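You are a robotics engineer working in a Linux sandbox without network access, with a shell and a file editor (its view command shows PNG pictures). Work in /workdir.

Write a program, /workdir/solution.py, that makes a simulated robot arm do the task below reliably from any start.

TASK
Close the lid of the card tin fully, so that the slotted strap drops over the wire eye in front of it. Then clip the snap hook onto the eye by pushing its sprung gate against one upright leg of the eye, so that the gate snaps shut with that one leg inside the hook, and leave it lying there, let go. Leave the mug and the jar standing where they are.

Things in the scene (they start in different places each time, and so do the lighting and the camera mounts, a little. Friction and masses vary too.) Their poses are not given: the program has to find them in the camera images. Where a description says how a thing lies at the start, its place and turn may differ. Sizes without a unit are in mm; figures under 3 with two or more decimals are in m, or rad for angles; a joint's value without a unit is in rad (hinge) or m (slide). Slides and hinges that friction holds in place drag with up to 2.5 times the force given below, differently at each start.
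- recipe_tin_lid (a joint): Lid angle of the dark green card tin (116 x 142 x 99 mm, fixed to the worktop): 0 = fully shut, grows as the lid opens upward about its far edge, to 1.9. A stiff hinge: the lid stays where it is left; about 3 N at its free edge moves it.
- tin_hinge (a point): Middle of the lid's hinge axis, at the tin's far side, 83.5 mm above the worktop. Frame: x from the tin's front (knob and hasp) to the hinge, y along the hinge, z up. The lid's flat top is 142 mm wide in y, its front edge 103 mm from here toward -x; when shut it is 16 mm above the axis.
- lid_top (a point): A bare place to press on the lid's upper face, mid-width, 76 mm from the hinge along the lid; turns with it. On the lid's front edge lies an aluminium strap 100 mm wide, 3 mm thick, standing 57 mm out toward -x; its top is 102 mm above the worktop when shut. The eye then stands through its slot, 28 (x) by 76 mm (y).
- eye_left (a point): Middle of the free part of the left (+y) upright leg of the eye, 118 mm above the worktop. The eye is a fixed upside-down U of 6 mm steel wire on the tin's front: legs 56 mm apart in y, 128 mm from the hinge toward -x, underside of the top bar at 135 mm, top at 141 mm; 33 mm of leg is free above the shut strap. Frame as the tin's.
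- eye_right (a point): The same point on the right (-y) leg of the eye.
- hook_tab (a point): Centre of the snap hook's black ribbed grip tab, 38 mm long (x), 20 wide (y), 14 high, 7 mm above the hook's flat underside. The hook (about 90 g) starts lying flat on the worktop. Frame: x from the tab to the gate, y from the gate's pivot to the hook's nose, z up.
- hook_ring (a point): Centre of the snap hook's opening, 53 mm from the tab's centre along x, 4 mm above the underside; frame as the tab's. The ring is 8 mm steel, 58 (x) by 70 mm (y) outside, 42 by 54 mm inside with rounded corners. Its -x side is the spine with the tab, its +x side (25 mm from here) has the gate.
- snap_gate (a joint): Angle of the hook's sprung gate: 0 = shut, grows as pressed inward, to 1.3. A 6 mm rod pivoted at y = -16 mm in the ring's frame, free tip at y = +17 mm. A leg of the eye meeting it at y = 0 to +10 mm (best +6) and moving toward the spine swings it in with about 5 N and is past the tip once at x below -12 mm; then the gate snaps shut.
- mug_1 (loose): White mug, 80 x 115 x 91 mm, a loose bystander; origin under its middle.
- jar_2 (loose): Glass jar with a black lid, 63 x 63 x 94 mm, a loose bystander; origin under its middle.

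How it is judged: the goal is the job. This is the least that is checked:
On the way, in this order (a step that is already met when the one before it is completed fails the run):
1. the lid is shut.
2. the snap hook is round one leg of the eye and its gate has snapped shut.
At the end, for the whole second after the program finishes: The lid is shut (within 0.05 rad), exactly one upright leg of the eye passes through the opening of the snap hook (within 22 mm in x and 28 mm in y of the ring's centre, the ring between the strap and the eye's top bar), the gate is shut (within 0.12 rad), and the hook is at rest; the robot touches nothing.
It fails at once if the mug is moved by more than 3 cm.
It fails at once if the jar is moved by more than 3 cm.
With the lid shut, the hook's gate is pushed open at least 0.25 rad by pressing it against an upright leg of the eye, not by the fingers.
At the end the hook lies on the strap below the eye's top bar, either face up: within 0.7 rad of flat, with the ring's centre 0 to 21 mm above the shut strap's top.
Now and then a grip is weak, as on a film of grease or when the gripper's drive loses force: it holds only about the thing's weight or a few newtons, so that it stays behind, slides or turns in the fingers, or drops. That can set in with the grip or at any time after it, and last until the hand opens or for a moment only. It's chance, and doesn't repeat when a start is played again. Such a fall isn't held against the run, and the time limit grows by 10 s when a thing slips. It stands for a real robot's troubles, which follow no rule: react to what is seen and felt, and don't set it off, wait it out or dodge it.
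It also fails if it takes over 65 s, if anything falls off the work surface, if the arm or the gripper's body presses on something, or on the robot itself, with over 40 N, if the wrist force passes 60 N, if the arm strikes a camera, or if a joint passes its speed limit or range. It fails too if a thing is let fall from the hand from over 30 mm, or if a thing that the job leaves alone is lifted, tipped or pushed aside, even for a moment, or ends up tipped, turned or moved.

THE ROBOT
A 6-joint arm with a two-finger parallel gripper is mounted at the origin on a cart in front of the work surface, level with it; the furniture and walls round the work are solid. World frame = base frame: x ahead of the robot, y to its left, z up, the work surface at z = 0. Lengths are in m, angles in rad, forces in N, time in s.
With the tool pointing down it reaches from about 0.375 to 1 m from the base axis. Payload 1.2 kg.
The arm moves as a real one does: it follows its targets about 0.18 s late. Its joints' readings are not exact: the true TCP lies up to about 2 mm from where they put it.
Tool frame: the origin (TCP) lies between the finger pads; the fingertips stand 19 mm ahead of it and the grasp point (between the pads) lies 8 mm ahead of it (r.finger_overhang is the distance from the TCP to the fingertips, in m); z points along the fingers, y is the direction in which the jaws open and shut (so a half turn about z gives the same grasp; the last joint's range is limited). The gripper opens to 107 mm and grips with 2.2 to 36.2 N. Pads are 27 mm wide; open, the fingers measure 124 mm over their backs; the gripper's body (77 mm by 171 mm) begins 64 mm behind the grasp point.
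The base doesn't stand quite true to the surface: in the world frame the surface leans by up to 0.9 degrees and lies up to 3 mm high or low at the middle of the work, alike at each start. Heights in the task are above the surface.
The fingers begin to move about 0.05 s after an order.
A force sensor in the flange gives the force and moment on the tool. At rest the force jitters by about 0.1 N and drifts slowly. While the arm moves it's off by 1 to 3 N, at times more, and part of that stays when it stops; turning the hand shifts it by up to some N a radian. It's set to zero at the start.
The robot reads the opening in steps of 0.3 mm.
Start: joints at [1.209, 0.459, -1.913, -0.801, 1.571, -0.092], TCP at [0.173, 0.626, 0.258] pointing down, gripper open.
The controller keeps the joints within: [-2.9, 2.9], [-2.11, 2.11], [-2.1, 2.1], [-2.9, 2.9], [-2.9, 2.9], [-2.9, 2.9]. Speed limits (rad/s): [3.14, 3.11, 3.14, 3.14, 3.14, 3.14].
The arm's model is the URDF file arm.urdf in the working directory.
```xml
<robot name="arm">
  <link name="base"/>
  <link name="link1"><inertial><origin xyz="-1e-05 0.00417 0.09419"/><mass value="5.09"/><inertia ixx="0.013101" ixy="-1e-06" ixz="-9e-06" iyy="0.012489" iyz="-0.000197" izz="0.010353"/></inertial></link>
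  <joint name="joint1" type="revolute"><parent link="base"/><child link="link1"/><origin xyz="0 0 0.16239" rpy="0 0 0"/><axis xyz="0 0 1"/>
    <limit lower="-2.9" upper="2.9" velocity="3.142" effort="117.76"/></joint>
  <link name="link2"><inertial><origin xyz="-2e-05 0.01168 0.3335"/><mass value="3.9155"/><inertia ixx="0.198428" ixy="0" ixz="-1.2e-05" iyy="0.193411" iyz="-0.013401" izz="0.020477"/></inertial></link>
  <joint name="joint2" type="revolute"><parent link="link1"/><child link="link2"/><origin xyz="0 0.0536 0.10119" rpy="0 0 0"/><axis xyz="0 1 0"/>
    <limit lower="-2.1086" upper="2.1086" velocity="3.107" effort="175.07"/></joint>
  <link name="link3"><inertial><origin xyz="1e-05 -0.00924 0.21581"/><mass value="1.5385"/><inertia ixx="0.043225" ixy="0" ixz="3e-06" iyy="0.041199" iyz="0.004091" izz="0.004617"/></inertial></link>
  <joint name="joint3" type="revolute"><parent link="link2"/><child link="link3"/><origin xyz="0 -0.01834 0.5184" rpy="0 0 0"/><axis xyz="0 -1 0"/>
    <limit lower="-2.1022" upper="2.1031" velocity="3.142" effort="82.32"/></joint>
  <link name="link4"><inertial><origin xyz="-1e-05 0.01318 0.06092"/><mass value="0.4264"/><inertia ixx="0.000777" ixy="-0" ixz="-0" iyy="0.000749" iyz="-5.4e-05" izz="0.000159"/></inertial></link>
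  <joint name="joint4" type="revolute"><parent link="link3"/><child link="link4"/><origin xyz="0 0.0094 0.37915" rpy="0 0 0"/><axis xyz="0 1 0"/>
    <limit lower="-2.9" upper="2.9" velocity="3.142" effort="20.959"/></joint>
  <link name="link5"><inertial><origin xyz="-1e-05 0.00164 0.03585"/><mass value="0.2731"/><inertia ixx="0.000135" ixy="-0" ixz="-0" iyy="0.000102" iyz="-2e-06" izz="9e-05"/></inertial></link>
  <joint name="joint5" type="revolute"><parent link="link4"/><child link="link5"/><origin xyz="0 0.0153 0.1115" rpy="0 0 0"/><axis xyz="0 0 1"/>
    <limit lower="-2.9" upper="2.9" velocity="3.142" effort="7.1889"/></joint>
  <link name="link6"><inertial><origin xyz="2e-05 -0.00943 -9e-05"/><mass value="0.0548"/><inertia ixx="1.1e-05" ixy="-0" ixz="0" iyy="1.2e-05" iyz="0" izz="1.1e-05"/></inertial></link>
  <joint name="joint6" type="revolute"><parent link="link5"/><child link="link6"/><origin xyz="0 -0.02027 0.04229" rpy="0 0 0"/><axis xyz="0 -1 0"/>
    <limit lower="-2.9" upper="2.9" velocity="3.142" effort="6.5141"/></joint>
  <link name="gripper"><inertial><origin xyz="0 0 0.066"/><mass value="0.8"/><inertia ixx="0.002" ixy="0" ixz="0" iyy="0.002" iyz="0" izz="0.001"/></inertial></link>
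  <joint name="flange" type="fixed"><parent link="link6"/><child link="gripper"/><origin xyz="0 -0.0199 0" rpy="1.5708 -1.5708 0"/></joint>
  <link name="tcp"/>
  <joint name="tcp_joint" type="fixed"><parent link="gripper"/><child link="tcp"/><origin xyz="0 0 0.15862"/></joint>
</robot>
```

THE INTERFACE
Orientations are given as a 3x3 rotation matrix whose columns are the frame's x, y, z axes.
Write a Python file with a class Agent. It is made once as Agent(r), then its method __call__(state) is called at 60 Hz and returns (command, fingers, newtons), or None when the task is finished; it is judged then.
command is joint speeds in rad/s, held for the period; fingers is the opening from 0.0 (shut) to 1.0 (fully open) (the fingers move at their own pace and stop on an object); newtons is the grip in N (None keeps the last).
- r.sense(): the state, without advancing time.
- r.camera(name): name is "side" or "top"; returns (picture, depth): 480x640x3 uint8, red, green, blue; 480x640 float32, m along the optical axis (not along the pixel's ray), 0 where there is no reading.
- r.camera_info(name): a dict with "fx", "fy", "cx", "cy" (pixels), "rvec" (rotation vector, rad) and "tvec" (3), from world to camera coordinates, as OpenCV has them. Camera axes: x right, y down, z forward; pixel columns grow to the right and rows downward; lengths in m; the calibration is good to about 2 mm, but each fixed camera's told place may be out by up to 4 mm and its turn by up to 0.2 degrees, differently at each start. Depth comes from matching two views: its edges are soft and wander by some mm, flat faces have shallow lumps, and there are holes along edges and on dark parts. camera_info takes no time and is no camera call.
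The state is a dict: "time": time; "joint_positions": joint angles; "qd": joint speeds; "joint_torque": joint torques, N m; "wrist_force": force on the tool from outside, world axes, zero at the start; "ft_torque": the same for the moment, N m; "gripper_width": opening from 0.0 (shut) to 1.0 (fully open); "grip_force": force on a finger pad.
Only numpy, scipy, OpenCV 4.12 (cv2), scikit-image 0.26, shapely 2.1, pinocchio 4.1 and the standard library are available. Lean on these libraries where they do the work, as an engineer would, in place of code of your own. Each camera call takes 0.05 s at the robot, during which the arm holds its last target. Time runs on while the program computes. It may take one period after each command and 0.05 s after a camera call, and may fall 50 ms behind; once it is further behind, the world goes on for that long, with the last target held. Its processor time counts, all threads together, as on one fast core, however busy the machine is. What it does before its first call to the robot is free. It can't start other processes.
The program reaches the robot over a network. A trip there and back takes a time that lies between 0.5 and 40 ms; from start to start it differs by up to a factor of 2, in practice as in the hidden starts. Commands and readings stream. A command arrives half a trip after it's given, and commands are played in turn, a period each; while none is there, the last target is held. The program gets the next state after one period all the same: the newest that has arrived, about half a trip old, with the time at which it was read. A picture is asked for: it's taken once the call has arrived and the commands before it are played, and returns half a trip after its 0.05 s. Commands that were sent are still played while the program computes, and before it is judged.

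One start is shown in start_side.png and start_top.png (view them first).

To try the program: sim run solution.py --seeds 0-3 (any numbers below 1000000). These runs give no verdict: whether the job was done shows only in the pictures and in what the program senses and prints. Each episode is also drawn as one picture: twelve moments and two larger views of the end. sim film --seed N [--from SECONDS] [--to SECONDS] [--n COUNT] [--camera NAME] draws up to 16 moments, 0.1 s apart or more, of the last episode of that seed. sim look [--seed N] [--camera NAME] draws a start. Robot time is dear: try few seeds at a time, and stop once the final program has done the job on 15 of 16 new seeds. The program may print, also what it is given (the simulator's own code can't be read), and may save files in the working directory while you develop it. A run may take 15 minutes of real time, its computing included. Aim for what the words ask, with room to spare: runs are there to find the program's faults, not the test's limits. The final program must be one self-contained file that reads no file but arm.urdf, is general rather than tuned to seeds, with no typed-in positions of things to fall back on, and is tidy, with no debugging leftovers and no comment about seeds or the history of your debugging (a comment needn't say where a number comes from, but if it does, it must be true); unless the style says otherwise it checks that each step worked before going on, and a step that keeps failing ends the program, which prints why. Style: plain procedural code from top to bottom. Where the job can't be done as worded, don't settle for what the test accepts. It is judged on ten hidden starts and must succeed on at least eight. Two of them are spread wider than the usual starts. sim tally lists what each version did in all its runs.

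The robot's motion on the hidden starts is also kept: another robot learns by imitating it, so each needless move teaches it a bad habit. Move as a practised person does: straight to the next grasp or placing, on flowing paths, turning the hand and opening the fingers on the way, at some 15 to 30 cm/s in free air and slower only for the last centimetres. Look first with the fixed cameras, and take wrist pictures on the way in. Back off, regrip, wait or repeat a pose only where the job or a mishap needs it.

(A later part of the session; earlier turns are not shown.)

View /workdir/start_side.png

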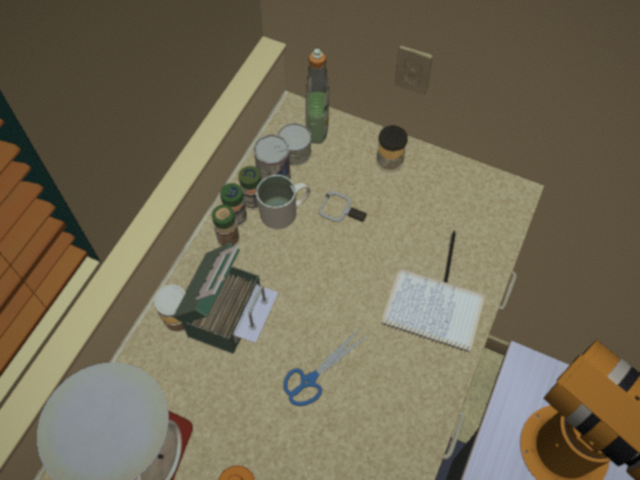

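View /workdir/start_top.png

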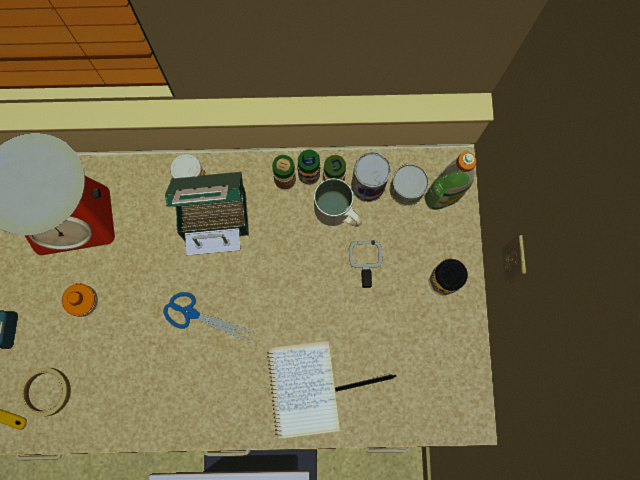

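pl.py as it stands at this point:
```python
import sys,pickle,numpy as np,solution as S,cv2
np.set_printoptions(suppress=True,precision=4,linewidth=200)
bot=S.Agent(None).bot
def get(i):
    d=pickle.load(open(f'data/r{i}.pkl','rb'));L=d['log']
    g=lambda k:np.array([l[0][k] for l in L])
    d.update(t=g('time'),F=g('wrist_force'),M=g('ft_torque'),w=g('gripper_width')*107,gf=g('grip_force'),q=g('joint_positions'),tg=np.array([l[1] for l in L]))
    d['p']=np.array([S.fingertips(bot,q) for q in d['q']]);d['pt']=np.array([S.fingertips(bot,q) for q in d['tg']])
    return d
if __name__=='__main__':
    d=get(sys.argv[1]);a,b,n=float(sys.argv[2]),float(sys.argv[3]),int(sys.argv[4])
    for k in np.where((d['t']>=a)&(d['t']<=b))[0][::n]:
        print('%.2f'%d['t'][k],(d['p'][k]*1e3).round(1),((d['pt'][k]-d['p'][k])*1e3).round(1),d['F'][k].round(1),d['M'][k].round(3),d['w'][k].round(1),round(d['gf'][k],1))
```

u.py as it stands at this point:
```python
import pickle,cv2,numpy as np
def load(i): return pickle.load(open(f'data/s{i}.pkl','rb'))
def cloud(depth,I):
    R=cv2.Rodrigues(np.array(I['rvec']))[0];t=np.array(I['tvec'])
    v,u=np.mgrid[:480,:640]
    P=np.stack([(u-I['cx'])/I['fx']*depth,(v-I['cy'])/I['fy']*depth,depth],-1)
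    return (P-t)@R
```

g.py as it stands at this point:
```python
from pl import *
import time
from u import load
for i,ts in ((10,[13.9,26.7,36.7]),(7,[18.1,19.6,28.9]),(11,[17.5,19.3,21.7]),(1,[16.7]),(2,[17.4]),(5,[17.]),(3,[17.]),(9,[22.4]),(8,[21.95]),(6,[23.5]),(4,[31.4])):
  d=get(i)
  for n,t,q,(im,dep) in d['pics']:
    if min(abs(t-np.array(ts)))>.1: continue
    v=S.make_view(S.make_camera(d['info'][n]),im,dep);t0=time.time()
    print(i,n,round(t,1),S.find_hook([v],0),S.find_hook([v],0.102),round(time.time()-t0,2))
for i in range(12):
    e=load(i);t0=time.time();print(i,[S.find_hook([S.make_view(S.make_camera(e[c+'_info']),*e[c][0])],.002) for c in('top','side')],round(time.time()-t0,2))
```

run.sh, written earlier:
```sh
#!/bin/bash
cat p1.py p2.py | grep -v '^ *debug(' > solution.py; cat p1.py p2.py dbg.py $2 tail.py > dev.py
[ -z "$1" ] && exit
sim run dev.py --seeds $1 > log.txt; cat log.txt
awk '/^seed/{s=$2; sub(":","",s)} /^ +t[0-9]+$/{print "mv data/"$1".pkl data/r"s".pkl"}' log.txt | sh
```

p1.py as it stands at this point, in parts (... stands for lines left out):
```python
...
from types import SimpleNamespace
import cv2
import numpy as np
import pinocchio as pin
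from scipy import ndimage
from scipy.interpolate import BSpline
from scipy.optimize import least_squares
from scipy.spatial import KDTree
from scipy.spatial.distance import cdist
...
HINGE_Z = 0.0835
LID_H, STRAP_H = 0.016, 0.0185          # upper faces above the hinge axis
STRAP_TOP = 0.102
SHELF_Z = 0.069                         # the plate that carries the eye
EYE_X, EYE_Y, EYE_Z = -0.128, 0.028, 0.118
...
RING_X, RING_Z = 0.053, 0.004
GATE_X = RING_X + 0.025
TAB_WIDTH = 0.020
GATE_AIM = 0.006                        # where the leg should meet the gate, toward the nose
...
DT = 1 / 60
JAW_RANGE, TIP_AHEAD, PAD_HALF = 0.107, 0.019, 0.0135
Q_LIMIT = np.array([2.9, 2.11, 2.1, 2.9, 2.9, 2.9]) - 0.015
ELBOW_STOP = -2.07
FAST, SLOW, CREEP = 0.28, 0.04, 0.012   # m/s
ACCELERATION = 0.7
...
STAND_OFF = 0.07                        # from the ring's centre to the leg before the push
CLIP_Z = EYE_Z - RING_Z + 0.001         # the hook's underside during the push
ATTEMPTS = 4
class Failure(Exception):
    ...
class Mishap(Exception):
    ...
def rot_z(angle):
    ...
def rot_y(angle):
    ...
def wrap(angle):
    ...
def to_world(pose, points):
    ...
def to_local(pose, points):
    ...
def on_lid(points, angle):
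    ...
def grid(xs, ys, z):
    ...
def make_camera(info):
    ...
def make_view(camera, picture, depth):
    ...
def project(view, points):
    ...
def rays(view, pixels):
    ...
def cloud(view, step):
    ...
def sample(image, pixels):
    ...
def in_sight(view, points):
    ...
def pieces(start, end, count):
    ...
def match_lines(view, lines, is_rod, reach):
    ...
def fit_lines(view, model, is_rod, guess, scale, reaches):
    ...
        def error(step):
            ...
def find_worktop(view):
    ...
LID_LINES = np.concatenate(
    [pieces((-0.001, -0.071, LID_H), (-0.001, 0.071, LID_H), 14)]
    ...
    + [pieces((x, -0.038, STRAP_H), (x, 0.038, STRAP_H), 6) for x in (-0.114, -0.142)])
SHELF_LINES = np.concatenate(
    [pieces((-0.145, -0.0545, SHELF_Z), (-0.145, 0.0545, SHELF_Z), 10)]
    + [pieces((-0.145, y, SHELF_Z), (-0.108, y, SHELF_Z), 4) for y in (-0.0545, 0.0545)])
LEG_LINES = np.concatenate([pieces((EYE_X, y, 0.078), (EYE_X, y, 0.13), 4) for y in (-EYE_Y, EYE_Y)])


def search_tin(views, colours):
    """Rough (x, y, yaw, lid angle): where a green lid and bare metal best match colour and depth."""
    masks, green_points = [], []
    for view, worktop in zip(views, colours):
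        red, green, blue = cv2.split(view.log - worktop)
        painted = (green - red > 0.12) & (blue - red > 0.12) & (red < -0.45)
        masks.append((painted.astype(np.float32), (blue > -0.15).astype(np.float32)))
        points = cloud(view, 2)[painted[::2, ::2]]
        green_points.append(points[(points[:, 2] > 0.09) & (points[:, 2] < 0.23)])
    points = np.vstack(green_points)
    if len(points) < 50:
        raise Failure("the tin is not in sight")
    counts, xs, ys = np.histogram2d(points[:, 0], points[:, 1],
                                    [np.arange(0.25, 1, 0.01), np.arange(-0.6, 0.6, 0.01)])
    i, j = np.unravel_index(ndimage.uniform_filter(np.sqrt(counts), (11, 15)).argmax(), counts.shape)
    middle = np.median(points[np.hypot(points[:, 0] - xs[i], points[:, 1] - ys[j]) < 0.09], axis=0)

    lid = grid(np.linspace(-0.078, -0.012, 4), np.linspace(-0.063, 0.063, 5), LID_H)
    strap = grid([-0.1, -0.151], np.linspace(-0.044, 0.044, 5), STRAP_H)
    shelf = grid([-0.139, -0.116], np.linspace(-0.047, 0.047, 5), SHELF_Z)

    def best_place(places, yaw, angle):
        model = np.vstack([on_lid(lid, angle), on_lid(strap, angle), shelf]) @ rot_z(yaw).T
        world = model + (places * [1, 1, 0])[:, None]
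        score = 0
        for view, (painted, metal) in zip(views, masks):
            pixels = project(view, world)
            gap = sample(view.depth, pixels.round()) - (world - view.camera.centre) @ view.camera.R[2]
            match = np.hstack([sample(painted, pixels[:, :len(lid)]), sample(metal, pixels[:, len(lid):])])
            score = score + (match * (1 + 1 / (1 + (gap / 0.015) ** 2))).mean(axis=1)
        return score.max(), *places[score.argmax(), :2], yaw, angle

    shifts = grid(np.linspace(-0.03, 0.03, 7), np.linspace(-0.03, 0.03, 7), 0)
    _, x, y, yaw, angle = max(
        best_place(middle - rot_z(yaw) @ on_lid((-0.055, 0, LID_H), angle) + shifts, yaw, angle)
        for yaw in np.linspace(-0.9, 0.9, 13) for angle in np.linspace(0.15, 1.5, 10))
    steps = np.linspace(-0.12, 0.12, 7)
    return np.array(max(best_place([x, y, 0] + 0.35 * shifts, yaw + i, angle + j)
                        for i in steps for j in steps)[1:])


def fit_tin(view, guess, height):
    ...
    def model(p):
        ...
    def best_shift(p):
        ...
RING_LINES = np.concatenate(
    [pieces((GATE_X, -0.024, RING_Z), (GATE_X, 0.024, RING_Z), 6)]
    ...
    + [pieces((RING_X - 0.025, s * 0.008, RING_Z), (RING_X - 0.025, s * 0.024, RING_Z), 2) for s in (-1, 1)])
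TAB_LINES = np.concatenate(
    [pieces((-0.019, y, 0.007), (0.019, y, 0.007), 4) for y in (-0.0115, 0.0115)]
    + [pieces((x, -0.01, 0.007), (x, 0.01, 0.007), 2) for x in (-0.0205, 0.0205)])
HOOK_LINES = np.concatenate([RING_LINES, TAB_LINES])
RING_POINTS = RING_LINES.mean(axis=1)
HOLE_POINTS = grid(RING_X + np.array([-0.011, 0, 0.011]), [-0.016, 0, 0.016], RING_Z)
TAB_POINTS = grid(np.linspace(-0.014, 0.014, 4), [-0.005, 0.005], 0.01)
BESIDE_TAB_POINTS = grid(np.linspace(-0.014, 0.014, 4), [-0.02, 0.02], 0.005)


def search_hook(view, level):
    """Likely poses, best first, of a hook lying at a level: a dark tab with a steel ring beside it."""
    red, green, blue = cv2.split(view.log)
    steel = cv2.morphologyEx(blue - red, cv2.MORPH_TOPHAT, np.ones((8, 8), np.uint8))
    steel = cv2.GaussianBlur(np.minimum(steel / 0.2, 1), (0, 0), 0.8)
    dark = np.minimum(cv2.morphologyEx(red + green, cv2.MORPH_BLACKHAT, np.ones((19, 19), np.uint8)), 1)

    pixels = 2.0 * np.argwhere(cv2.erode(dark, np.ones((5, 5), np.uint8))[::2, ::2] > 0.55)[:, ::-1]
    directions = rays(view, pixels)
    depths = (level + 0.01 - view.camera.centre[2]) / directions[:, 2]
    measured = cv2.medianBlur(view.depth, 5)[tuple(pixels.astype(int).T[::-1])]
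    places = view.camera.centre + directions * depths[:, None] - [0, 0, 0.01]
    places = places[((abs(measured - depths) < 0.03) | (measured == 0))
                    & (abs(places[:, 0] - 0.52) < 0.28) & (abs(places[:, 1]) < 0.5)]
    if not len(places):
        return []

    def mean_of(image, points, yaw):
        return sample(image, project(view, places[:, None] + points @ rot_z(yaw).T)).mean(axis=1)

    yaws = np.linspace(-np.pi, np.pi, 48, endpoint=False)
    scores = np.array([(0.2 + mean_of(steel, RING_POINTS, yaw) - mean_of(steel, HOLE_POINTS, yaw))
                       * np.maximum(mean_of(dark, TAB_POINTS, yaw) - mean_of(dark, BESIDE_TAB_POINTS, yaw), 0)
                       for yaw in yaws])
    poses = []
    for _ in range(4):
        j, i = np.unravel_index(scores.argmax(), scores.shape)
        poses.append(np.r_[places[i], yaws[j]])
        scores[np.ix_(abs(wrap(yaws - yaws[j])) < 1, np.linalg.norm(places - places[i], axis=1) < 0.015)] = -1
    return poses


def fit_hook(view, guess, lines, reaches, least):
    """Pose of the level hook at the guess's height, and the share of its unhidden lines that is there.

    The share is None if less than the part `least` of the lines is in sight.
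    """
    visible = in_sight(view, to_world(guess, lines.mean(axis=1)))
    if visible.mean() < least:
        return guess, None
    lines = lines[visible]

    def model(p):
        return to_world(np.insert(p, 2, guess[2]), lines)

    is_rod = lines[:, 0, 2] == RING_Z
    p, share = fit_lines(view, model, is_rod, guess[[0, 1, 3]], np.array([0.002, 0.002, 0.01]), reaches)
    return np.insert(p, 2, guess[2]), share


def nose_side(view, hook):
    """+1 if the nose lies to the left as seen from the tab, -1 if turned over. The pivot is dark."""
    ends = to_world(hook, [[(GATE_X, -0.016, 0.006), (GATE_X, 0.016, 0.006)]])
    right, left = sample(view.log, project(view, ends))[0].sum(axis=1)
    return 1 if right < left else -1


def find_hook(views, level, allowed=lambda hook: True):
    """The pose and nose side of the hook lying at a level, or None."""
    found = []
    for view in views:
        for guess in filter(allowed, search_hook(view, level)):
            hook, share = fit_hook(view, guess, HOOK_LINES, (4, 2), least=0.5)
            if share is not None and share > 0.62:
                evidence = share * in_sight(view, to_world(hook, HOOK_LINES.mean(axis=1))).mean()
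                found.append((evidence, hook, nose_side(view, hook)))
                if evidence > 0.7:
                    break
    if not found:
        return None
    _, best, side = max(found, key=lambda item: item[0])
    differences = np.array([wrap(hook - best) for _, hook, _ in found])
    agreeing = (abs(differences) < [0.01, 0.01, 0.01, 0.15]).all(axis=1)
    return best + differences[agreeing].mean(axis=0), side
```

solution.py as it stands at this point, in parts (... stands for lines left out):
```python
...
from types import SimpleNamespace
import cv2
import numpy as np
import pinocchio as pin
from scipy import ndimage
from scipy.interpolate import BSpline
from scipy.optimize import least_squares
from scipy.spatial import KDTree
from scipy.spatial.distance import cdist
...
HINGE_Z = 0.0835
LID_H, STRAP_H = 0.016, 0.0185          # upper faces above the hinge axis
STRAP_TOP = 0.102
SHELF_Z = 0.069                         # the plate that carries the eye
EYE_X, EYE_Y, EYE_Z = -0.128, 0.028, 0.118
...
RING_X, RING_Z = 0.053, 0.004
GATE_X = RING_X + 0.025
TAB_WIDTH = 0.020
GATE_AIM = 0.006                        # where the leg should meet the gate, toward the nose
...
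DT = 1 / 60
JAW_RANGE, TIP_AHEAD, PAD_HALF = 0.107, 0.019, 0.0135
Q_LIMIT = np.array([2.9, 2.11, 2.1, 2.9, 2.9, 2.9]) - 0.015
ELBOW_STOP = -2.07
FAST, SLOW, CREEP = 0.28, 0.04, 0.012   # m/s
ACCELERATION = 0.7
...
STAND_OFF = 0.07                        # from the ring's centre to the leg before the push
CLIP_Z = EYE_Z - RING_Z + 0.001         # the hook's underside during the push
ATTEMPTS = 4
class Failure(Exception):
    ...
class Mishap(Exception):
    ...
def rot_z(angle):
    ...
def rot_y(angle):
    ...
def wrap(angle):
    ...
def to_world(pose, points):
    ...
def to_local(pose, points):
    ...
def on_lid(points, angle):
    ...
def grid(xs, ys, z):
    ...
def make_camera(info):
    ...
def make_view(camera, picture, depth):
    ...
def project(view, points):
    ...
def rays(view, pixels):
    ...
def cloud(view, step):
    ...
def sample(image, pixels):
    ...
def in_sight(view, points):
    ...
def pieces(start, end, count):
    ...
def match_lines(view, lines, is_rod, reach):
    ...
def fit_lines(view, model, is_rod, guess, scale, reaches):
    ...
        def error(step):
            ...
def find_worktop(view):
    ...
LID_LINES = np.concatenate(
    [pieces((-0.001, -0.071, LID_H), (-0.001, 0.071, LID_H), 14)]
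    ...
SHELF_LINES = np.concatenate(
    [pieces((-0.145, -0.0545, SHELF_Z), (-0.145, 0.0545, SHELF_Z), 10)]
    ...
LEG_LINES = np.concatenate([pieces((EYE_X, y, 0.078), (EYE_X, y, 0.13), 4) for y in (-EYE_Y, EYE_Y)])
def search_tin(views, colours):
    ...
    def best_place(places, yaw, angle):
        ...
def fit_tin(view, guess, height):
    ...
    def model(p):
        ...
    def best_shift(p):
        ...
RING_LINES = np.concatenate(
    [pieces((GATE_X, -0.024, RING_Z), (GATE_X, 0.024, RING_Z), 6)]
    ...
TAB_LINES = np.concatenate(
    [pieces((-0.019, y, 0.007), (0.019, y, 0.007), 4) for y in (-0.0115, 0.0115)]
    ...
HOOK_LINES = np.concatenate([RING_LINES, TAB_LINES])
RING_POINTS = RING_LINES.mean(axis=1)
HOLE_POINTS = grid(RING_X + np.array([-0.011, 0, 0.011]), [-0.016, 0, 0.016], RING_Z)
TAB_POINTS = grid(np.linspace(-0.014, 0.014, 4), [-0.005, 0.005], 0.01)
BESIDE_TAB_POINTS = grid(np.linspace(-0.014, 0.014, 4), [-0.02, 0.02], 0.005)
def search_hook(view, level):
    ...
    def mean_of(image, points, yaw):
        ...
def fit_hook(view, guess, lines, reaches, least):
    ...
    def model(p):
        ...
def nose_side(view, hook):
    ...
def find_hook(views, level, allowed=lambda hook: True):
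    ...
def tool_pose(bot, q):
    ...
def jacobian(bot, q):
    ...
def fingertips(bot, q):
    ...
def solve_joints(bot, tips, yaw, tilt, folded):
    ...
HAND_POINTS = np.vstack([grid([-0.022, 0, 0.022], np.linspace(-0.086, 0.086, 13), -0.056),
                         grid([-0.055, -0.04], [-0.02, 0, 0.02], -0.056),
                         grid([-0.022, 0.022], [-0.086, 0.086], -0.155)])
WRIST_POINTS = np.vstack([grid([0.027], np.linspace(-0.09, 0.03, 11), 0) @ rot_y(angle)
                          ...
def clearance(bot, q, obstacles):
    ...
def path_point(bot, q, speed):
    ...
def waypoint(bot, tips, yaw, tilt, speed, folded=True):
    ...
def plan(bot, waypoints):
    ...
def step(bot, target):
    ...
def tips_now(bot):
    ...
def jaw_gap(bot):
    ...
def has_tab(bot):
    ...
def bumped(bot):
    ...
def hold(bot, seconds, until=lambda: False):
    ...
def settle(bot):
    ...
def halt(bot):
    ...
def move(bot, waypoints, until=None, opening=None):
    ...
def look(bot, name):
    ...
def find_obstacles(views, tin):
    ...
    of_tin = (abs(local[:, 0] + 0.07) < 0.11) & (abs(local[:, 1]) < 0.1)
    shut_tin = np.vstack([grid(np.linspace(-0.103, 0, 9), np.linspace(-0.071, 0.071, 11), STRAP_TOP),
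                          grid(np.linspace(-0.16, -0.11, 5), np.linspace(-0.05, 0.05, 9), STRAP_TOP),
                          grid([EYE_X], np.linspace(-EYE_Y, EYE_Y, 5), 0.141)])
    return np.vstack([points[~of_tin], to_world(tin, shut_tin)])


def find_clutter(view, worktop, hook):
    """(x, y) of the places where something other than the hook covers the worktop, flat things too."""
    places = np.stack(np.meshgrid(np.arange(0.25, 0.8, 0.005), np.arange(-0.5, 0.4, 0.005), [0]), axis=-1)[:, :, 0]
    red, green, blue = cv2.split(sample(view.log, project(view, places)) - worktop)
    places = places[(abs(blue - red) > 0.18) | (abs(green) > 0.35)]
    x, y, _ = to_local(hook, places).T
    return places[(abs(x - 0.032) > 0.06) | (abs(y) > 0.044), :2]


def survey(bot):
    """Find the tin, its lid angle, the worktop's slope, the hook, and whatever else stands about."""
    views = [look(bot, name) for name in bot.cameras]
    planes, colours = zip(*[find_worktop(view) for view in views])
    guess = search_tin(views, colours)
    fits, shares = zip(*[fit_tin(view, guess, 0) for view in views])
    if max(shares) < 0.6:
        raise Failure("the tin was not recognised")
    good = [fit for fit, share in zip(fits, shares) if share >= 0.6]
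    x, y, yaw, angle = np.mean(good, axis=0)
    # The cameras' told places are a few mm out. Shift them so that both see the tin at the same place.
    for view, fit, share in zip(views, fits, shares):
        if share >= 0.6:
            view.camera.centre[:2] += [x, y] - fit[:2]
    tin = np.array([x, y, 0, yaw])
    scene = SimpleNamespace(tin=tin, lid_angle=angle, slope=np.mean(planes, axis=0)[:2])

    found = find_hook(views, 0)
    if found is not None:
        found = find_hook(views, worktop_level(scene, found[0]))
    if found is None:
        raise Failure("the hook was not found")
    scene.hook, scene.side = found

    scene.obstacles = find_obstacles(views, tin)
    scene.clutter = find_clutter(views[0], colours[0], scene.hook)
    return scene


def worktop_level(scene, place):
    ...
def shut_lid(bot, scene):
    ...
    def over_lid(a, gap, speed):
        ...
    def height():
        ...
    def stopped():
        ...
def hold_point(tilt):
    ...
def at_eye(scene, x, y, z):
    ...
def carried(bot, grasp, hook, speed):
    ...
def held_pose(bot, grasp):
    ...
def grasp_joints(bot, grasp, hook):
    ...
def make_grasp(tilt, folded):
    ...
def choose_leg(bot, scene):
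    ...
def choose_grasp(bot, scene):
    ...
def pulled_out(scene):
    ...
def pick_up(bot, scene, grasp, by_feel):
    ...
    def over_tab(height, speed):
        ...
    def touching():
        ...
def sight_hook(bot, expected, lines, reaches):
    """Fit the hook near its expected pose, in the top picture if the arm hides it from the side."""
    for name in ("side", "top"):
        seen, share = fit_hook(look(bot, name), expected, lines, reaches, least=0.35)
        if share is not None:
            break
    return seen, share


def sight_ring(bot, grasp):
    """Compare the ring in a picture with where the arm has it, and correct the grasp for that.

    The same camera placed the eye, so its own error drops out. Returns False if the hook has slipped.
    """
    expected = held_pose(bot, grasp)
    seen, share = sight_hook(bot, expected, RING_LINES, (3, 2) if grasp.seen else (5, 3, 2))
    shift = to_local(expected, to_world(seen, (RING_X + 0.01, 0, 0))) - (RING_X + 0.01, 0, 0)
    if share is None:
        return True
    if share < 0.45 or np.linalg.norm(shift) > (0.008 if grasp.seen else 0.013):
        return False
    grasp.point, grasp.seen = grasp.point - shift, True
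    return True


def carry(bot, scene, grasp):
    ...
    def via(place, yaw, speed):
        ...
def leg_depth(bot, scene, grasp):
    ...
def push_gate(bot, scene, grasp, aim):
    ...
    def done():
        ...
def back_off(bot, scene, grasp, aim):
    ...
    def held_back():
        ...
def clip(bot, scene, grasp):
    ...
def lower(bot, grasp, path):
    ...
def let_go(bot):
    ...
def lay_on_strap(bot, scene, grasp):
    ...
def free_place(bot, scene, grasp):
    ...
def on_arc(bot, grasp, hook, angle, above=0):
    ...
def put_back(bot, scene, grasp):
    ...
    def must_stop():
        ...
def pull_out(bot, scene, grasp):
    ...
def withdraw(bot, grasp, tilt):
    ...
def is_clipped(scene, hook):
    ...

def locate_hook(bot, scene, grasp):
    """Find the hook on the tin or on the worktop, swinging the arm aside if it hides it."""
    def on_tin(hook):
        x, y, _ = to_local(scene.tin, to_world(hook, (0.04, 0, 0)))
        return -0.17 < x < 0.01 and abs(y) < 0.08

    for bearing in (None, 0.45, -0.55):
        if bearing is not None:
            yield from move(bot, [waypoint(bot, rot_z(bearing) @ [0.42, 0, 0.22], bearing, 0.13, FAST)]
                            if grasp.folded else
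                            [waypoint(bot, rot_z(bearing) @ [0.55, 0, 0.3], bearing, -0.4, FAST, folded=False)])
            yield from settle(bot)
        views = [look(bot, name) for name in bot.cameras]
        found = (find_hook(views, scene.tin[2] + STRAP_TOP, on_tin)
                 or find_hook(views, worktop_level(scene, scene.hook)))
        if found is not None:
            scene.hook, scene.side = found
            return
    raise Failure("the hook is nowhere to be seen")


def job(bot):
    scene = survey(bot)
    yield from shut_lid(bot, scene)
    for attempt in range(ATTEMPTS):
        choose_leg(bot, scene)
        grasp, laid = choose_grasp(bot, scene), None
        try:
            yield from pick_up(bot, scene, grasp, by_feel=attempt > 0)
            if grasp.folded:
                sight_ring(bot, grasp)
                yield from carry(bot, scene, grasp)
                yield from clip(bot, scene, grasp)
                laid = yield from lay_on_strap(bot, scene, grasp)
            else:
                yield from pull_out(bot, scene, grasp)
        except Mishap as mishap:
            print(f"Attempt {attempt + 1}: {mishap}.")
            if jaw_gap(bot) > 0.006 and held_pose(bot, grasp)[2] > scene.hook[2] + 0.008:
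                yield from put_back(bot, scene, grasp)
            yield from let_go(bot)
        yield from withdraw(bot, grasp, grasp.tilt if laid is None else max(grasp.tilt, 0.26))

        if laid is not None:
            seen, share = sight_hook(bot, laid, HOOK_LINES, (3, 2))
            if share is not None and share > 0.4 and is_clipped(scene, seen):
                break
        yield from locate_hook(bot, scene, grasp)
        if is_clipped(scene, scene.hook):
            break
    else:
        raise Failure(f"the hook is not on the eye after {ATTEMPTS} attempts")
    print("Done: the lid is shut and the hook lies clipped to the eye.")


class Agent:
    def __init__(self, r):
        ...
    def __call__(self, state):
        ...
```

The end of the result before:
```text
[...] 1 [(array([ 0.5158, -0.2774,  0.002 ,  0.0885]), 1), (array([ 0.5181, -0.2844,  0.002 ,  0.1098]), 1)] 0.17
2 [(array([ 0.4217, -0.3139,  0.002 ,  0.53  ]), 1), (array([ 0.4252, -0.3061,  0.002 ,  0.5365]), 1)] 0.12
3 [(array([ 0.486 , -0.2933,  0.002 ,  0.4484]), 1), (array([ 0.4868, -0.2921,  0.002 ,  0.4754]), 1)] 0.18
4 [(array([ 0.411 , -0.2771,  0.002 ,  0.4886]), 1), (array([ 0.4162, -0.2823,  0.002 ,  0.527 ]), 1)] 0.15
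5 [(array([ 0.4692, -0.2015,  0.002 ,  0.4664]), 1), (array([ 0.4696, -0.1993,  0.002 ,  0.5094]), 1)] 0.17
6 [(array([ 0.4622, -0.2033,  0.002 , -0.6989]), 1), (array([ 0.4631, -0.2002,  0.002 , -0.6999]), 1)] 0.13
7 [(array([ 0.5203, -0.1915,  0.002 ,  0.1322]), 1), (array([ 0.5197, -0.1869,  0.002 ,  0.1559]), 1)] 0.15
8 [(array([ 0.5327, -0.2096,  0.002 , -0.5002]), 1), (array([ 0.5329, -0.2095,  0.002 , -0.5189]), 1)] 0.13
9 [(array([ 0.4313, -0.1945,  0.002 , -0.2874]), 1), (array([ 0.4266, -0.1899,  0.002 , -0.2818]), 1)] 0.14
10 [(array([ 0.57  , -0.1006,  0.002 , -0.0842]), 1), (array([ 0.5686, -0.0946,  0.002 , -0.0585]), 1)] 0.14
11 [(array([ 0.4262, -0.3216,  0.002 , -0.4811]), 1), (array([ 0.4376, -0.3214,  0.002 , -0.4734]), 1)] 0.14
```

```bash
cd /workdir; python3 - <<'E'
s=open('p1.py').read()
def rep(a,b):
    global s
    assert a in s,a
    s=s.replace(a,b)
rep('''    steel = cv2.morphologyEx(blue - red, cv2.MORPH_TOPHAT, np.ones((8, 8), np.uint8))
    steel = cv2.GaussianBlur(np.minimum(steel / 0.2, 1), (0, 0), 0.8)
''','''    # The ring is bluer than the worktop and darker than the strap.
    bluer = cv2.morphologyEx(blue - red, cv2.MORPH_TOPHAT, np.ones((8, 8), np.uint8))
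    darker = cv2.morphologyEx(green, cv2.MORPH_BLACKHAT, np.ones((8, 8), np.uint8))
    steel = cv2.GaussianBlur(np.minimum(np.maximum(bluer / 0.2, darker / 0.3), 1), (0, 0), 0.8)
''')
rep("((abs(measured - depths) < 0.03) | (measured == 0))","((measured > depths - 0.04) | (measured == 0))")
rep("def search_hook(view, level):","def search_hook(view, level, region):")
rep('''    places = places[((measured > depths - 0.04) | (measured == 0))
                    & (abs(places[:, 0] - 0.52) < 0.28) & (abs(places[:, 1]) < 0.5)]
''','''    places = places[((measured > depths - 0.04) | (measured == 0)) & region(places)]
''')
a=s.index('def find_hook');b=s.index('    if not found:')
s=s[:a]+'''def within_reach(places):
    return (abs(np.hypot(places[:, 0], places[:, 1]) - 0.54) < 0.26) & (places[:, 0] > 0.2)


def find_hook(views, level, region=within_reach):
    """The pose and nose side of the hook lying at a level with its tab in a region, or None."""
    found = []
    for view in views:
        for guess in search_hook(view, level, region):
            hook, share = fit_hook(view, guess, HOOK_LINES, (4, 2), least=0.3)
            visible = in_sight(view, to_world(hook, HOOK_LINES.mean(axis=1))).mean()
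            if share is not None and share > (0.55 if visible > 0.7 else 0.75):
                found.append((share * visible, hook, nose_side(view, hook)))
                if share * visible > 0.7:
                    break
'''+s[b:]
open('p1.py','w').write(s)
E
./run.sh; cat > g.py <<'E'
from pl import *
import time
from u import load
TIN={10:(.7113,.071,-.391),7:(.6983,.136,.39),11:(.6837,-.09,-.194),1:(.7167,.134,.363),2:(.742,.019,-.261),5:(.7067,.1265,-.171),3:(.652,-.034,-.217),9:(.624,-.062,.049),8:(.729,.023,-.162),6:(.7466,.04,.31),4:(.708,.117,0)}
for i,ts in ((10,[13.9,26.7,36.7]),(7,[18.1,19.6,28.9]),(11,[17.5,19.3,21.7]),(1,[16.7]),(2,[17.4]),(5,[17.]),(3,[17.]),(9,[22.4]),(8,[21.95]),(6,[23.5]),(4,[31.4])):
  d=get(i);tin=np.insert(TIN[i],2,0)
  def on_tin(p):
    x,y,_=S.to_local(tin,p).T; return (abs(x+.13)<.08)&(abs(y)<.09)
  for n,t,q,(im,dep) in d['pics']:
    if min(abs(t-np.array(ts)))>.1: continue
    v=S.make_view(S.make_camera(d['info'][n]),im,dep);t0=time.time()
    f=S.find_hook([v],0.102,on_tin)
    print(i,n,round(t,1),S.find_hook([v],0),'| tin',f and (S.to_local(tin,f[0][:3]),round(f[0][3]-tin[3],2),f[1]),round(time.time()-t0,2))
    if 0 or (f is None and t>ts[-1]-.1):
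      for g in S.search_hook(v,.102,on_tin):
        h,s=S.fit_hook(v,g,S.HOOK_LINES,(4,2),0.2)
        print('    ',S.to_local(tin,h[:3]),round(h[3]-tin[3],2),s,S.in_sight(v,S.to_world(g,S.HOOK_LINES.mean(1))).mean())
for i in range(12):
    e=load(i);t0=time.time();print(i,[S.find_hook([S.make_view(S.make_camera(e[c+'_info']),*e[c][0])],.002) for c in('top','side')],round(time.time()-t0,2))
E
python3 g.py
```

```text
10 top 13.9 (array([ 0.489 ,  0.1746,  0.    , -0.3111]), 1) | tin None 0.22
10 side 13.9 None | tin None 0.16
10 top 26.7 None | tin None 0.17
10 side 26.7 (array([0.489 , 0.0036, 0.    , 0.0245]), 1) | tin None 0.15
10 side 36.7 None | tin None 0.17
     [-0.1273  0.0712  0.102 ] -0.37 0.25 1.0
     [-0.1525  0.0243  0.102 ] -2.79 0.3333333333333333 0.375
     [-0.1202  0.074   0.102 ] -2.72 0.27586206896551724 0.90625
     [-0.1113  0.0699  0.102 ] -0.37 0.25 1.0
7 top 18.1 None | tin None 0.16
7 side 18.1 None | tin None 0.18
7 top 19.6 (array([ 0.4289, -0.0097,  0.    ,  0.041 ]), 1) | tin None 0.16
7 side 19.6 None | tin None 0.17
7 side 28.9 None | tin None 0.17
     [-0.0539  0.0898  0.102 ] -3.33 0.21875 1.0
     [-0.1548  0.0187  0.102 ] 0.03 0.46875 1.0
     [-0.0933  0.0892  0.102 ] 0.25 0.3125 1.0
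     [-0.076   0.0895  0.102 ] -3.2 0.4375 1.0
11 top 17.5 None | tin None 0.15
11 side 17.5 None | tin None 0.16
11 top 19.3 None | tin None 0.21
11 side 19.3 None | tin None 0.13
11 top 21.8 None | tin None 0.19
     [-0.1187 -0.0664  0.102 ] -2.91 0.4375 1.0
     [-0.1053 -0.0653  0.102 ] 2.72 0.25 1.0
     [-0.1077 -0.0654  0.102 ] 0.0 0.375 1.0
     [-0.1946 -0.0466  0.102 ] -0.25 0.46875 1.0
11 side 21.8 None | tin None 0.17
     [-0.1898 -0.0054  0.102 ] -0.08 0.25 1.0
     [-0.0863 -0.0539  0.102 ] 2.96 0.3125 1.0
     [-0.0785 -0.0554  0.102 ] 0.21 0.25 1.0
     [-0.1122  0.0836  0.102 ] -1.12 0.34375 1.0
1 side 16.7 None | tin None 0.19
     [-0.055   0.0849  0.102 ] -3.34 0.28125 1.0
     [-0.0934  0.0849  0.102 ] 0.21 0.3125 1.0
     [-0.1545  0.0111  0.102 ] 0.07 0.5 1.0
     [-0.1543  0.0118  0.102 ] -3.0 0.4 0.78125
2 side 17.4 None | tin (array([-0.1778,  0.0228,  0.102 ]), np.float64(-0.02), 1) 0.14
5 side 17.0 None | tin (array([-0.1689,  0.0205,  0.102 ]), np.float64(0.03), 1) 0.21
3 side 17.0 None | tin (array([-0.1679,  0.0159,  0.102 ]), np.float64(0.05), 1) 0.17
9 side 22.4 None | tin None 0.16
     [-0.0809  0.089   0.102 ] -3.05 0.40625 1.0
     [-0.1596  0.0209  0.102 ] 0.05 0.46875 1.0
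     [-0.0521  0.0892  0.102 ] 3.05 0.25 1.0
     [-0.1618  0.0206  0.102 ] -2.61 0.2631578947368421 0.59375
8 side 21.9 None | tin None 0.19
     [-0.167   0.0188  0.102 ] 3.13 0.5454545454545454 0.6875
     [-0.0824  0.085   0.102 ] 3.22 0.34375 1.0
     [-0.0915 -0.0558  0.102 ] 3.21 0.375 0.75
     [-0.1155  0.082   0.102 ] 0.54 0.1875 1.0
6 side 23.5 None | tin None 0.18
     [-0.1662  0.0165  0.102 ] -3.15 0.625 0.5
     [-0.149   0.0171  0.102 ] 0.06 0.4375 1.0
     [-0.0769  0.0874  0.102 ] -3.03 0.28125 1.0
     [-0.0957  0.0885  0.102 ] -0.12 0.28125 1.0
4 side 31.4 None | tin (array([-0.166 ,  0.0175,  0.102 ]), np.float64(0.02), 1) 0.17
0 [(array([ 0.549 , -0.1701,  0.002 ,  0.2798]), 1), (array([ 0.542 , -0.1629,  0.002 ,  0.2789]), 1)] 0.17
1 [(array([ 0.5158, -0.2774,  0.002 ,  0.0885]), 1), (array([ 0.5181, -0.2844,  0.002 ,  0.1098]), 1)] 0.22
2 [(array([ 0.4217, -0.3139,  0.002 ,  0.53  ]), 1), (array([ 0.4252, -0.3061,  0.002 ,  0.5365]), 1)] 0.17
3 [(array([ 0.486 , -0.2932,  0.002 ,  0.4482]), 1), (array([ 0.4868, -0.2921,  0.002 ,  0.4754]), 1)] 0.2
4 [(array([ 0.411 , -0.2771,  0.002 ,  0.4886]), 1), (array([ 0.4162, -0.2823,  0.002 ,  0.527 ]), 1)] 0.18
5 [(array([ 0.4692, -0.2015,  0.002 ,  0.4664]), 1), (array([ 0.4696, -0.1993,  0.002 ,  0.5094]), 1)] 0.19
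6 [(array([ 0.4622, -0.2033,  0.002 , -0.6989]), 1), (array([ 0.4631, -0.2002,  0.002 , -0.6999]), 1)] 0.17
7 [(array([ 0.5203, -0.1915,  0.002 ,  0.1322]), 1), (array([ 0.5197, -0.1869,  0.002 ,  0.1559]), 1)] 0.18
8 [(array([ 0.5327, -0.2096,  0.002 , -0.5002]), 1), (array([ 0.5329, -0.2095,  0.002 , -0.5189]), 1)] 0.17
9 [(array([ 0.4313, -0.1945,  0.002 , -0.2874]), 1), (array([ 0.4266, -0.1899,  0.002 , -0.2819]), 1)] 0.18
10 [(array([ 0.57  , -0.1006,  0.002 , -0.0842]), 1), (array([ 0.5686, -0.0946,  0.002 , -0.0585]), 1)] 0.15
11 [(array([ 0.4262, -0.3216,  0.002 , -0.4811]), 1), (array([ 0.4376, -0.3214,  0.002 , -0.4734]), 1)] 0.17
```

```bash
cd /workdir; python3 - <<'E'
s=open('p1.py').read()
def rep(a,b):
    global s
    assert a in s,a
    s=s.replace(a,b)
rep('''    dark = np.minimum(cv2.morphologyEx(red + green, cv2.MORPH_BLACKHAT, np.ones((19, 19), np.uint8)), 1)
''','''    dark = np.minimum(blackness(view), cv2.morphologyEx(green, cv2.MORPH_BLACKHAT, np.ones((19, 19), np.uint8)) / 0.5)
''')
rep('''def search_hook''','''def blackness(view):
    """A map from 0, as bright as the worktop, to 1, as dark as the tab."""
    return np.clip((view.camera.worktop[1] - view.log[..., 1] - 0.15) / 0.4, 0, 1)


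def search_hook''')
rep("BESIDE_TAB_POINTS = grid(np.linspace(-0.014, 0.014, 4), [-0.02, 0.02], 0.005)",
"BESIDE_TAB_POINTS = np.vstack([grid([-0.01, 0.01], [-0.019, 0.019], 0.005),\n                               grid([-0.027, 0.027], [-0.005, 0.005], 0.005)])")
rep("grid(np.linspace(-0.014, 0.014, 4), [-0.005, 0.005], 0.01)","grid(np.linspace(-0.015, 0.015, 4), [-0.005, 0.005], 0.01)")
rep('''def nose_side''','''def shows_tab(view, hook):
    """False if the tab's place is in sight and not black."""
    points = to_world(hook, TAB_POINTS)
    points = points[in_sight(view, points)]
    return not len(points) or sample(blackness(view), project(view, points[None])).mean() > 0.6


def nose_side''')
rep('''    is_rod = lines[:, 0, 2] == RING_Z
''','''    is_rod = lines[:, 0, 2] == RING_Z
''')
rep("share > (0.55 if visible > 0.7 else 0.75):","share > (0.5 if visible > 0.7 else 0.7) and shows_tab(view, hook):")
rep("def search_tin(views, colours):","def search_tin(views):")
rep('''    for view, worktop in zip(views, colours):
        red, green, blue = cv2.split(view.log - worktop)''','''    for view in views:
        red, green, blue = cv2.split(view.log - view.camera.worktop)''')
open('p1.py','w').write(s)
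s=open('p2.py').read()
rep('''    planes, colours = zip(*[find_worktop(view) for view in views])
    guess = search_tin(views, colours)
''','''    for view in views:
        view.camera.plane, view.camera.worktop = find_worktop(view)
    guess = search_tin(views)
''')
rep("slope=np.mean(planes, axis=0)[:2])","slope=np.mean([view.camera.plane[:2] for view in views], axis=0))")
rep("    scene = SimpleNamespace(tin=tin, lid_angle=angle, slope","    scene = SimpleNamespace(tin=tin, lid_angle=angle,\n                            slope")
rep("find_clutter(views[0], colours[0], scene.hook)","find_clutter(views[0], scene.hook)")
rep("def find_clutter(view, worktop, hook)","def find_clutter(view, hook)")
rep("project(view, places)) - worktop)","project(view, places)) - view.camera.worktop)")
rep('''    def on_tin(hook):
        x, y, _ = to_local(scene.tin, to_world(hook, (0.04, 0, 0)))
        return -0.17 < x < 0.01 and abs(y) < 0.08
''','''    def over_tin(places):
        x, y, _ = to_local(scene.tin, places).T
        return (abs(x + 0.12) < 0.09) & (abs(y) < 0.09)
''')
rep("STRAP_TOP, on_tin)","STRAP_TOP, over_tin)")
rep('''        seen, share = fit_hook(look(bot, name), expected, lines, reaches, least=0.35)
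        if share is not None:
            break
    return seen, share
''','''        view = look(bot, name)
        seen, share = fit_hook(view, expected, lines, reaches, least=0.35)
        if share is not None:
            break
    return view, seen, share
''')
rep("    seen, share = sight_hook(","    _, seen, share = sight_hook(")
rep("            _, seen, share = sight_hook(bot, laid","            view, seen, share = sight_hook(bot, laid")
rep("share > 0.4 and is_clipped","share > 0.45 and shows_tab(view, seen) and is_clipped")
open('p2.py','w').write(s)
s=open('g.py').read()
s=s.replace("im,dep);t0","im,dep);v.camera.worktop=S.find_worktop(S.make_view(v.camera,*d['pics'][n=='side'][3]))[1];t0")
s=s[:s.index('for i in range(12)')]+'''
for i in range(12):
    e=load(i);V=[S.make_view(S.make_camera(e[c+'_info']),*e[c][0]) for c in('top','side')]
    for v in V: v.camera.worktop=S.find_worktop(v)[1]
    print(i,[S.find_hook([v],.002) for v in V])
'''
open('g.py','w').write(s)
E
./run.sh; python3 g.py
```

```text
10 top 13.9 (array([ 0.489 ,  0.1746,  0.    , -0.3111]), 1) | tin None 0.16
10 side 13.9 None | tin None 0.14
10 top 26.7 None | tin None 0.14
10 side 26.7 (array([0.489 , 0.0036, 0.    , 0.0245]), 1) | tin None 0.1
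10 side 36.7 None | tin None 0.12
     [-0.1194  0.0718  0.102 ] -0.39 0.21875 1.0
     [-0.1129  0.0759  0.102 ] -2.74 0.3 0.9375
     [-0.1188  0.073   0.102 ] 0.62 0.1875 1.0
     [-0.1303  0.0732  0.102 ] 3.23 0.2413793103448276 0.90625
7 top 18.1 None | tin None 0.11
7 side 18.1 None | tin None 0.15
7 top 19.6 (array([ 0.4289, -0.0097,  0.    ,  0.041 ]), 1) | tin None 0.15
7 side 19.6 None | tin None 0.15
7 side 28.9 None | tin (array([-0.1668,  0.0188,  0.102 ]), np.float64(0.02), 1) 0.12
11 top 17.5 (array([ 0.7159, -0.3017,  0.    , -0.0699]), -1) | tin None 0.16
11 side 17.5 None | tin None 0.17
11 top 19.3 (array([ 0.5056, -0.0962,  0.    , -0.1099]), 1) | tin None 0.23
11 side 19.3 None | tin None 0.11
11 top 21.8 (array([ 0.5046, -0.0961,  0.    , -0.1107]), 1) | tin None 0.19
     [-0.1884 -0.0471  0.102 ] -0.22 0.3125 1.0
     [-0.1077 -0.0654  0.102 ] 0.0 0.375 1.0
     [-0.1081 -0.0693  0.102 ] 2.73 0.3125 1.0
     [-0.1094 -0.0651  0.102 ] -2.52 0.40625 1.0
11 side 21.8 None | tin None 0.19
     [-0.1898 -0.0054  0.102 ] -0.08 0.25 1.0
     [-0.1158  0.0823  0.102 ] -1.06 0.28125 1.0
     [-0.1858 -0.0034  0.102 ] 2.78 0.21875 1.0
     [-0.1078  0.0921  0.102 ] 0.1 0.1875 1.0
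1 side 16.7 None | tin (array([-0.1676,  0.0117,  0.102 ]), np.float64(0.04), 1) 0.21
2 side 17.4 None | tin None 0.15
     [-0.1172  0.079   0.102 ] -0.55 0.25 1.0
     [-0.121   0.0743  0.102 ] 0.8 0.3125 1.0
     [-0.1192  0.0808  0.102 ] -2.71 0.34375 1.0
     [-0.1614  0.0254  0.102 ] -2.95 0.4117647058823529 0.53125
5 side 17.0 None | tin (array([-0.1689,  0.0205,  0.102 ]), np.float64(0.03), 1) 0.18
3 side 17.0 None | tin None 0.16
     [-0.1114  0.0792  0.102 ] -0.65 0.15625 1.0
     [-0.1626  0.0154  0.102 ] -2.5 0.3333333333333333 0.375
     [-0.113   0.0818  0.102 ] 0.56 0.15625 1.0
     [-0.1129  0.0813  0.102 ] -2.56 0.3333333333333333 0.9375
9 side 22.4 None | tin (array([-0.1726,  0.0208,  0.102 ]), np.float64(0.04), 1) 0.19
8 side 21.9 None | tin (array([-0.1665,  0.019 ,  0.102 ]), np.float64(0.02), 1) 0.17
6 side 23.5 None | tin (array([-0.1559,  0.0169,  0.102 ]), np.float64(0.05), 1) 0.17
4 side 31.4 None | tin (array([-0.166 ,  0.0175,  0.102 ]), np.float64(0.02), 1) 0.14
0 [(array([ 0.549 , -0.1701,  0.002 ,  0.2798]), 1), (array([ 0.542 , -0.1629,  0.002 ,  0.2789]), 1)]
1 [(array([ 0.5158, -0.2774,  0.002 ,  0.0885]), 1), (array([ 0.5181, -0.2844,  0.002 ,  0.1098]), 1)]
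2 [(array([ 0.4217, -0.3139,  0.002 ,  0.53  ]), 1), (array([ 0.4252, -0.3061,  0.002 ,  0.5365]), 1)]
3 [(array([ 0.486 , -0.2932,  0.002 ,  0.4482]), 1), (array([ 0.4868, -0.2921,  0.002 ,  0.4754]), 1)]
4 [(array([ 0.411 , -0.2771,  0.002 ,  0.4886]), 1), (array([ 0.4162, -0.2823,  0.002 ,  0.527 ]), 1)]
5 [(array([ 0.4692, -0.2015,  0.002 ,  0.4664]), 1), (array([ 0.4696, -0.1993,  0.002 ,  0.5072]), 1)]
6 [(array([ 0.4622, -0.2033,  0.002 , -0.6989]), 1), (array([ 0.4631, -0.2002,  0.002 , -0.6999]), 1)]
7 [(array([ 0.5203, -0.1915,  0.002 ,  0.1322]), 1), (array([ 0.5197, -0.1869,  0.002 ,  0.1559]), 1)]
8 [(array([ 0.5327, -0.2096,  0.002 , -0.5002]), 1), (array([ 0.5329, -0.2095,  0.002 , -0.5189]), 1)]
9 [(array([ 0.4313, -0.1945,  0.002 , -0.2874]), 1), (array([ 0.4266, -0.1899,  0.002 , -0.2818]), 1)]
10 [(array([ 0.57  , -0.1006,  0.002 , -0.0842]), 1), (array([ 0.5686, -0.0946,  0.002 , -0.0585]), 1)]
11 [(array([ 0.4262, -0.3216,  0.002 , -0.4811]), 1), (array([ 0.4376, -0.3214,  0.002 , -0.4734]), 1)]
```

```bash
cd /workdir; python3 - <<'E'
s=open('p2.py').read()
def rep(a,b):
    global s
    assert a in s,a
    s=s.replace(a,b)
rep('''    if found is not None:
        found = find_hook(views, worktop_level(scene, found[0]))
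''','')
rep("    scene.hook, scene.side = found\n\n    scene.obst","    scene.hook, scene.side = found\n    scene.hook[2] = worktop_level(scene, scene.hook)\n    scene.obst")
rep("> -0.023)","> -0.03)")
rep('''    for bearing in (None, 0.45, -0.55):''','''    def on_worktop(places):
        return within_reach(places) & (KDTree(scene.obstacles[:, :2]).query(places[:, :2])[0] > 0.015)

    for bearing in (None, 0.45, -0.55):''')
rep("worktop_level(scene, scene.hook)))\n        debug","worktop_level(scene, tips_now(bot)), on_worktop))\n        debug")
rep("worktop_level(scene, tips_now(bot)), on_worktop","level, on_worktop")
rep("    for bearing in (None,","    level = worktop_level(scene, tips_now(bot))\n    for bearing in (None,")
open('p2.py','w').write(s)
E
cat fault.py > f1.py; cat >> f1.py <<'E'
MODES={0.136:('push',.3,99,'weak'),-0.062:('push',1.05,99,'weak'),-0.034:('push',0.95,.3,'open'),-0.09:('carry',0.6,.12,'weak')}
_fo=find_obstacles
def find_obstacles(views,tin):
    o=_fo(views,tin)
    if abs(tin[1]+.034)<.005: o[o[:,1]<-.5,1]+=.075
    return o
E
./run.sh 3,7,9,11 f1.py
```

```text
seed 3: ran (7.72 s, 0.43 s of it while the program computed)
  peaks (forces smoothed over 0.04 s; joint_speed as a share of its limit): {'wrist_N': 25.99, 'joint_speed': 0.17}
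  printed:
    survey [ 0.6521 -0.0342  0.     -0.2166] 0.5834 (np.float64(0.9339622641509434), np.float64(0.9150943396226415)) [ 0.4867 -0.2934  0.0033  0.4612] 1 [-0.0023 -0.0113]
    lid True 0.29 0 6.0841 -0.0019 6.3167
    Stopped: there is no room to take the hook where it lies.
    t1418906
seed 7: ran (30.57 s, 0.97 s of it while the program computed)
  peaks (forces smoothed over 0.04 s; joint_speed as a share of its limit): {'wrist_N': 22.39, 'joint_speed': 0.64}
  printed:
    survey [0.6983 0.1361 0.     0.3902] 0.6973 (np.float64(0.9056603773584906), np.float64(0.9150943396226415)) [ 0.5204 -0.1897  0.0027  0.1437] 1 [-0.0005 -0.008 ]
    lid True 0.04 0 3.313 -0.0021 5.725
    grasp 0.26 True 1
    sight 0.95 [-0.0009  0.003   0.    ] -0.0307 9.9083
    FAULT ('push', 0.3, 99, 'weak')
    sight 0.85 [-0.0007  0.0014  0.    ] -0.0132 11.975
    push False 0.6113 0.0105 13.4167
    Attempt 1: the gate did not meet the leg.
    locate None (array([ 0.4578,  0.1689, -0.0021,  0.3667]), 1) 19.2583
    grasp 0.26 True 1
    touch 0.0005
    sight 1.0 [-0.0002  0.0007  0.    ] -0.0111 23.0167
    sight 0.9 [0.0002 0.0009 0.    ] -0.0173 24.6333
    push True 2.6894 -0.0126 26.975
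    laid -0.0004 28.0583
    final 0.6562 [ 0.     -0.0005  0.    ] 0.0096 29.1583
    Done: the lid is shut and the hook lies clipped to the eye.
    t1684201
seed 9: ran (29.27 s, 1.07 s of it while the program computed)
  peaks (forces smoothed over 0.04 s; joint_speed as a share of its limit): {'wrist_N': 22.46, 'joint_speed': 0.64}
  printed:
    survey [ 0.6239 -0.0619  0.      0.0492] 0.8296 (np.float64(0.9339622641509434), np.float64(0.8962264150943396)) [ 0.4292 -0.1928  0.0017 -0.2845] 1 [-0.0039 -0.0075]
    lid True 0.39 0 3.5329 -0.0014 6.4167
    grasp -0.12 True 1
    touch 0.0097
    sight None [0. 0. 0.] 0.0 10.4167
    FAULT ('push', 1.05, 99, 'weak')
    Attempt 1: the hook slipped from the fingers.
    locate None (array([ 0.4178, -0.1389,  0.1006, -0.2519]), 1) 12.4667
    grasp 0.13 True 1
    Attempt 2: the fingers did not close on the tab.
    locate None (array([ 0.4129, -0.137 ,  0.1006, -0.2501]), 1) 17.4417
    grasp 0.13 True 1
    Attempt 3: the fingers did not close on the tab.
    locate None (array([ 0.4175, -0.1393,  0.1006, -0.2318]), 1) 22.55
    grasp 0.13 True 1
    Attempt 4: the fingers did not close on the tab.
    locate None (array([ 0.4173, -0.1389,  0.1006, -0.2338]), 1) 27.7583
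    Stopped: the hook is not on the eye after 4 attempts.
    t1801771
seed 11: ran (27.92 s, 0.82 s of it while the program computed)
  peaks (forces smoothed over 0.04 s; joint_speed as a share of its limit): {'wrist_N': 19.92, 'joint_speed': 0.64}
  printed:
    survey [ 0.6837 -0.0906  0.     -0.1942] 0.8602 (np.float64(0.8490566037735849), np.float64(0.9056603773584906)) [ 0.4321 -0.3223  0.0027 -0.4764] 1 [-0.0031 -0.0084]
    lid True 0.14 0 1.553 -0.001 6.425
    grasp 0.26 True 1
    sight 0.9231 [-0.0013 -0.0006  0.    ] -0.0015 10.5333
    FAULT ('carry', 0.6, 0.12, 'weak')
    sight 0.25 [-0.0003  0.0016  0.    ] 0.0173 12.725
    Attempt 1: the hook has turned in the fingers.
    locate None (array([ 0.4744, -0.1845,  0.0004, -0.2844]), 1) 16.775
    grasp 0.26 True 1
    touch 0.0005
    sight 1.0 [-0.0004 -0.0006  0.    ] 0.0533 20.1833
    sight 0.8125 [-0.0008 -0.0005  0.    ] 0.0279 21.9583
    push True 2.8238 -0.0127 24.325
    laid -0.0005 25.425
    final 0.6 [ 0.0015 -0.0013  0.    ] -0.0507 26.5083
    Done: the lid is shut and the hook lies clipped to the eye.
    t1581005
seed 3 drawn, picture: /workdir/pics/film_34_3.png
seed 7 drawn, picture: /workdir/pics/film_34_7.png
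seed 9 drawn, picture: /workdir/pics/film_34_9.png
seed 11 drawn, picture: /workdir/pics/film_34_11.png
4 run
```

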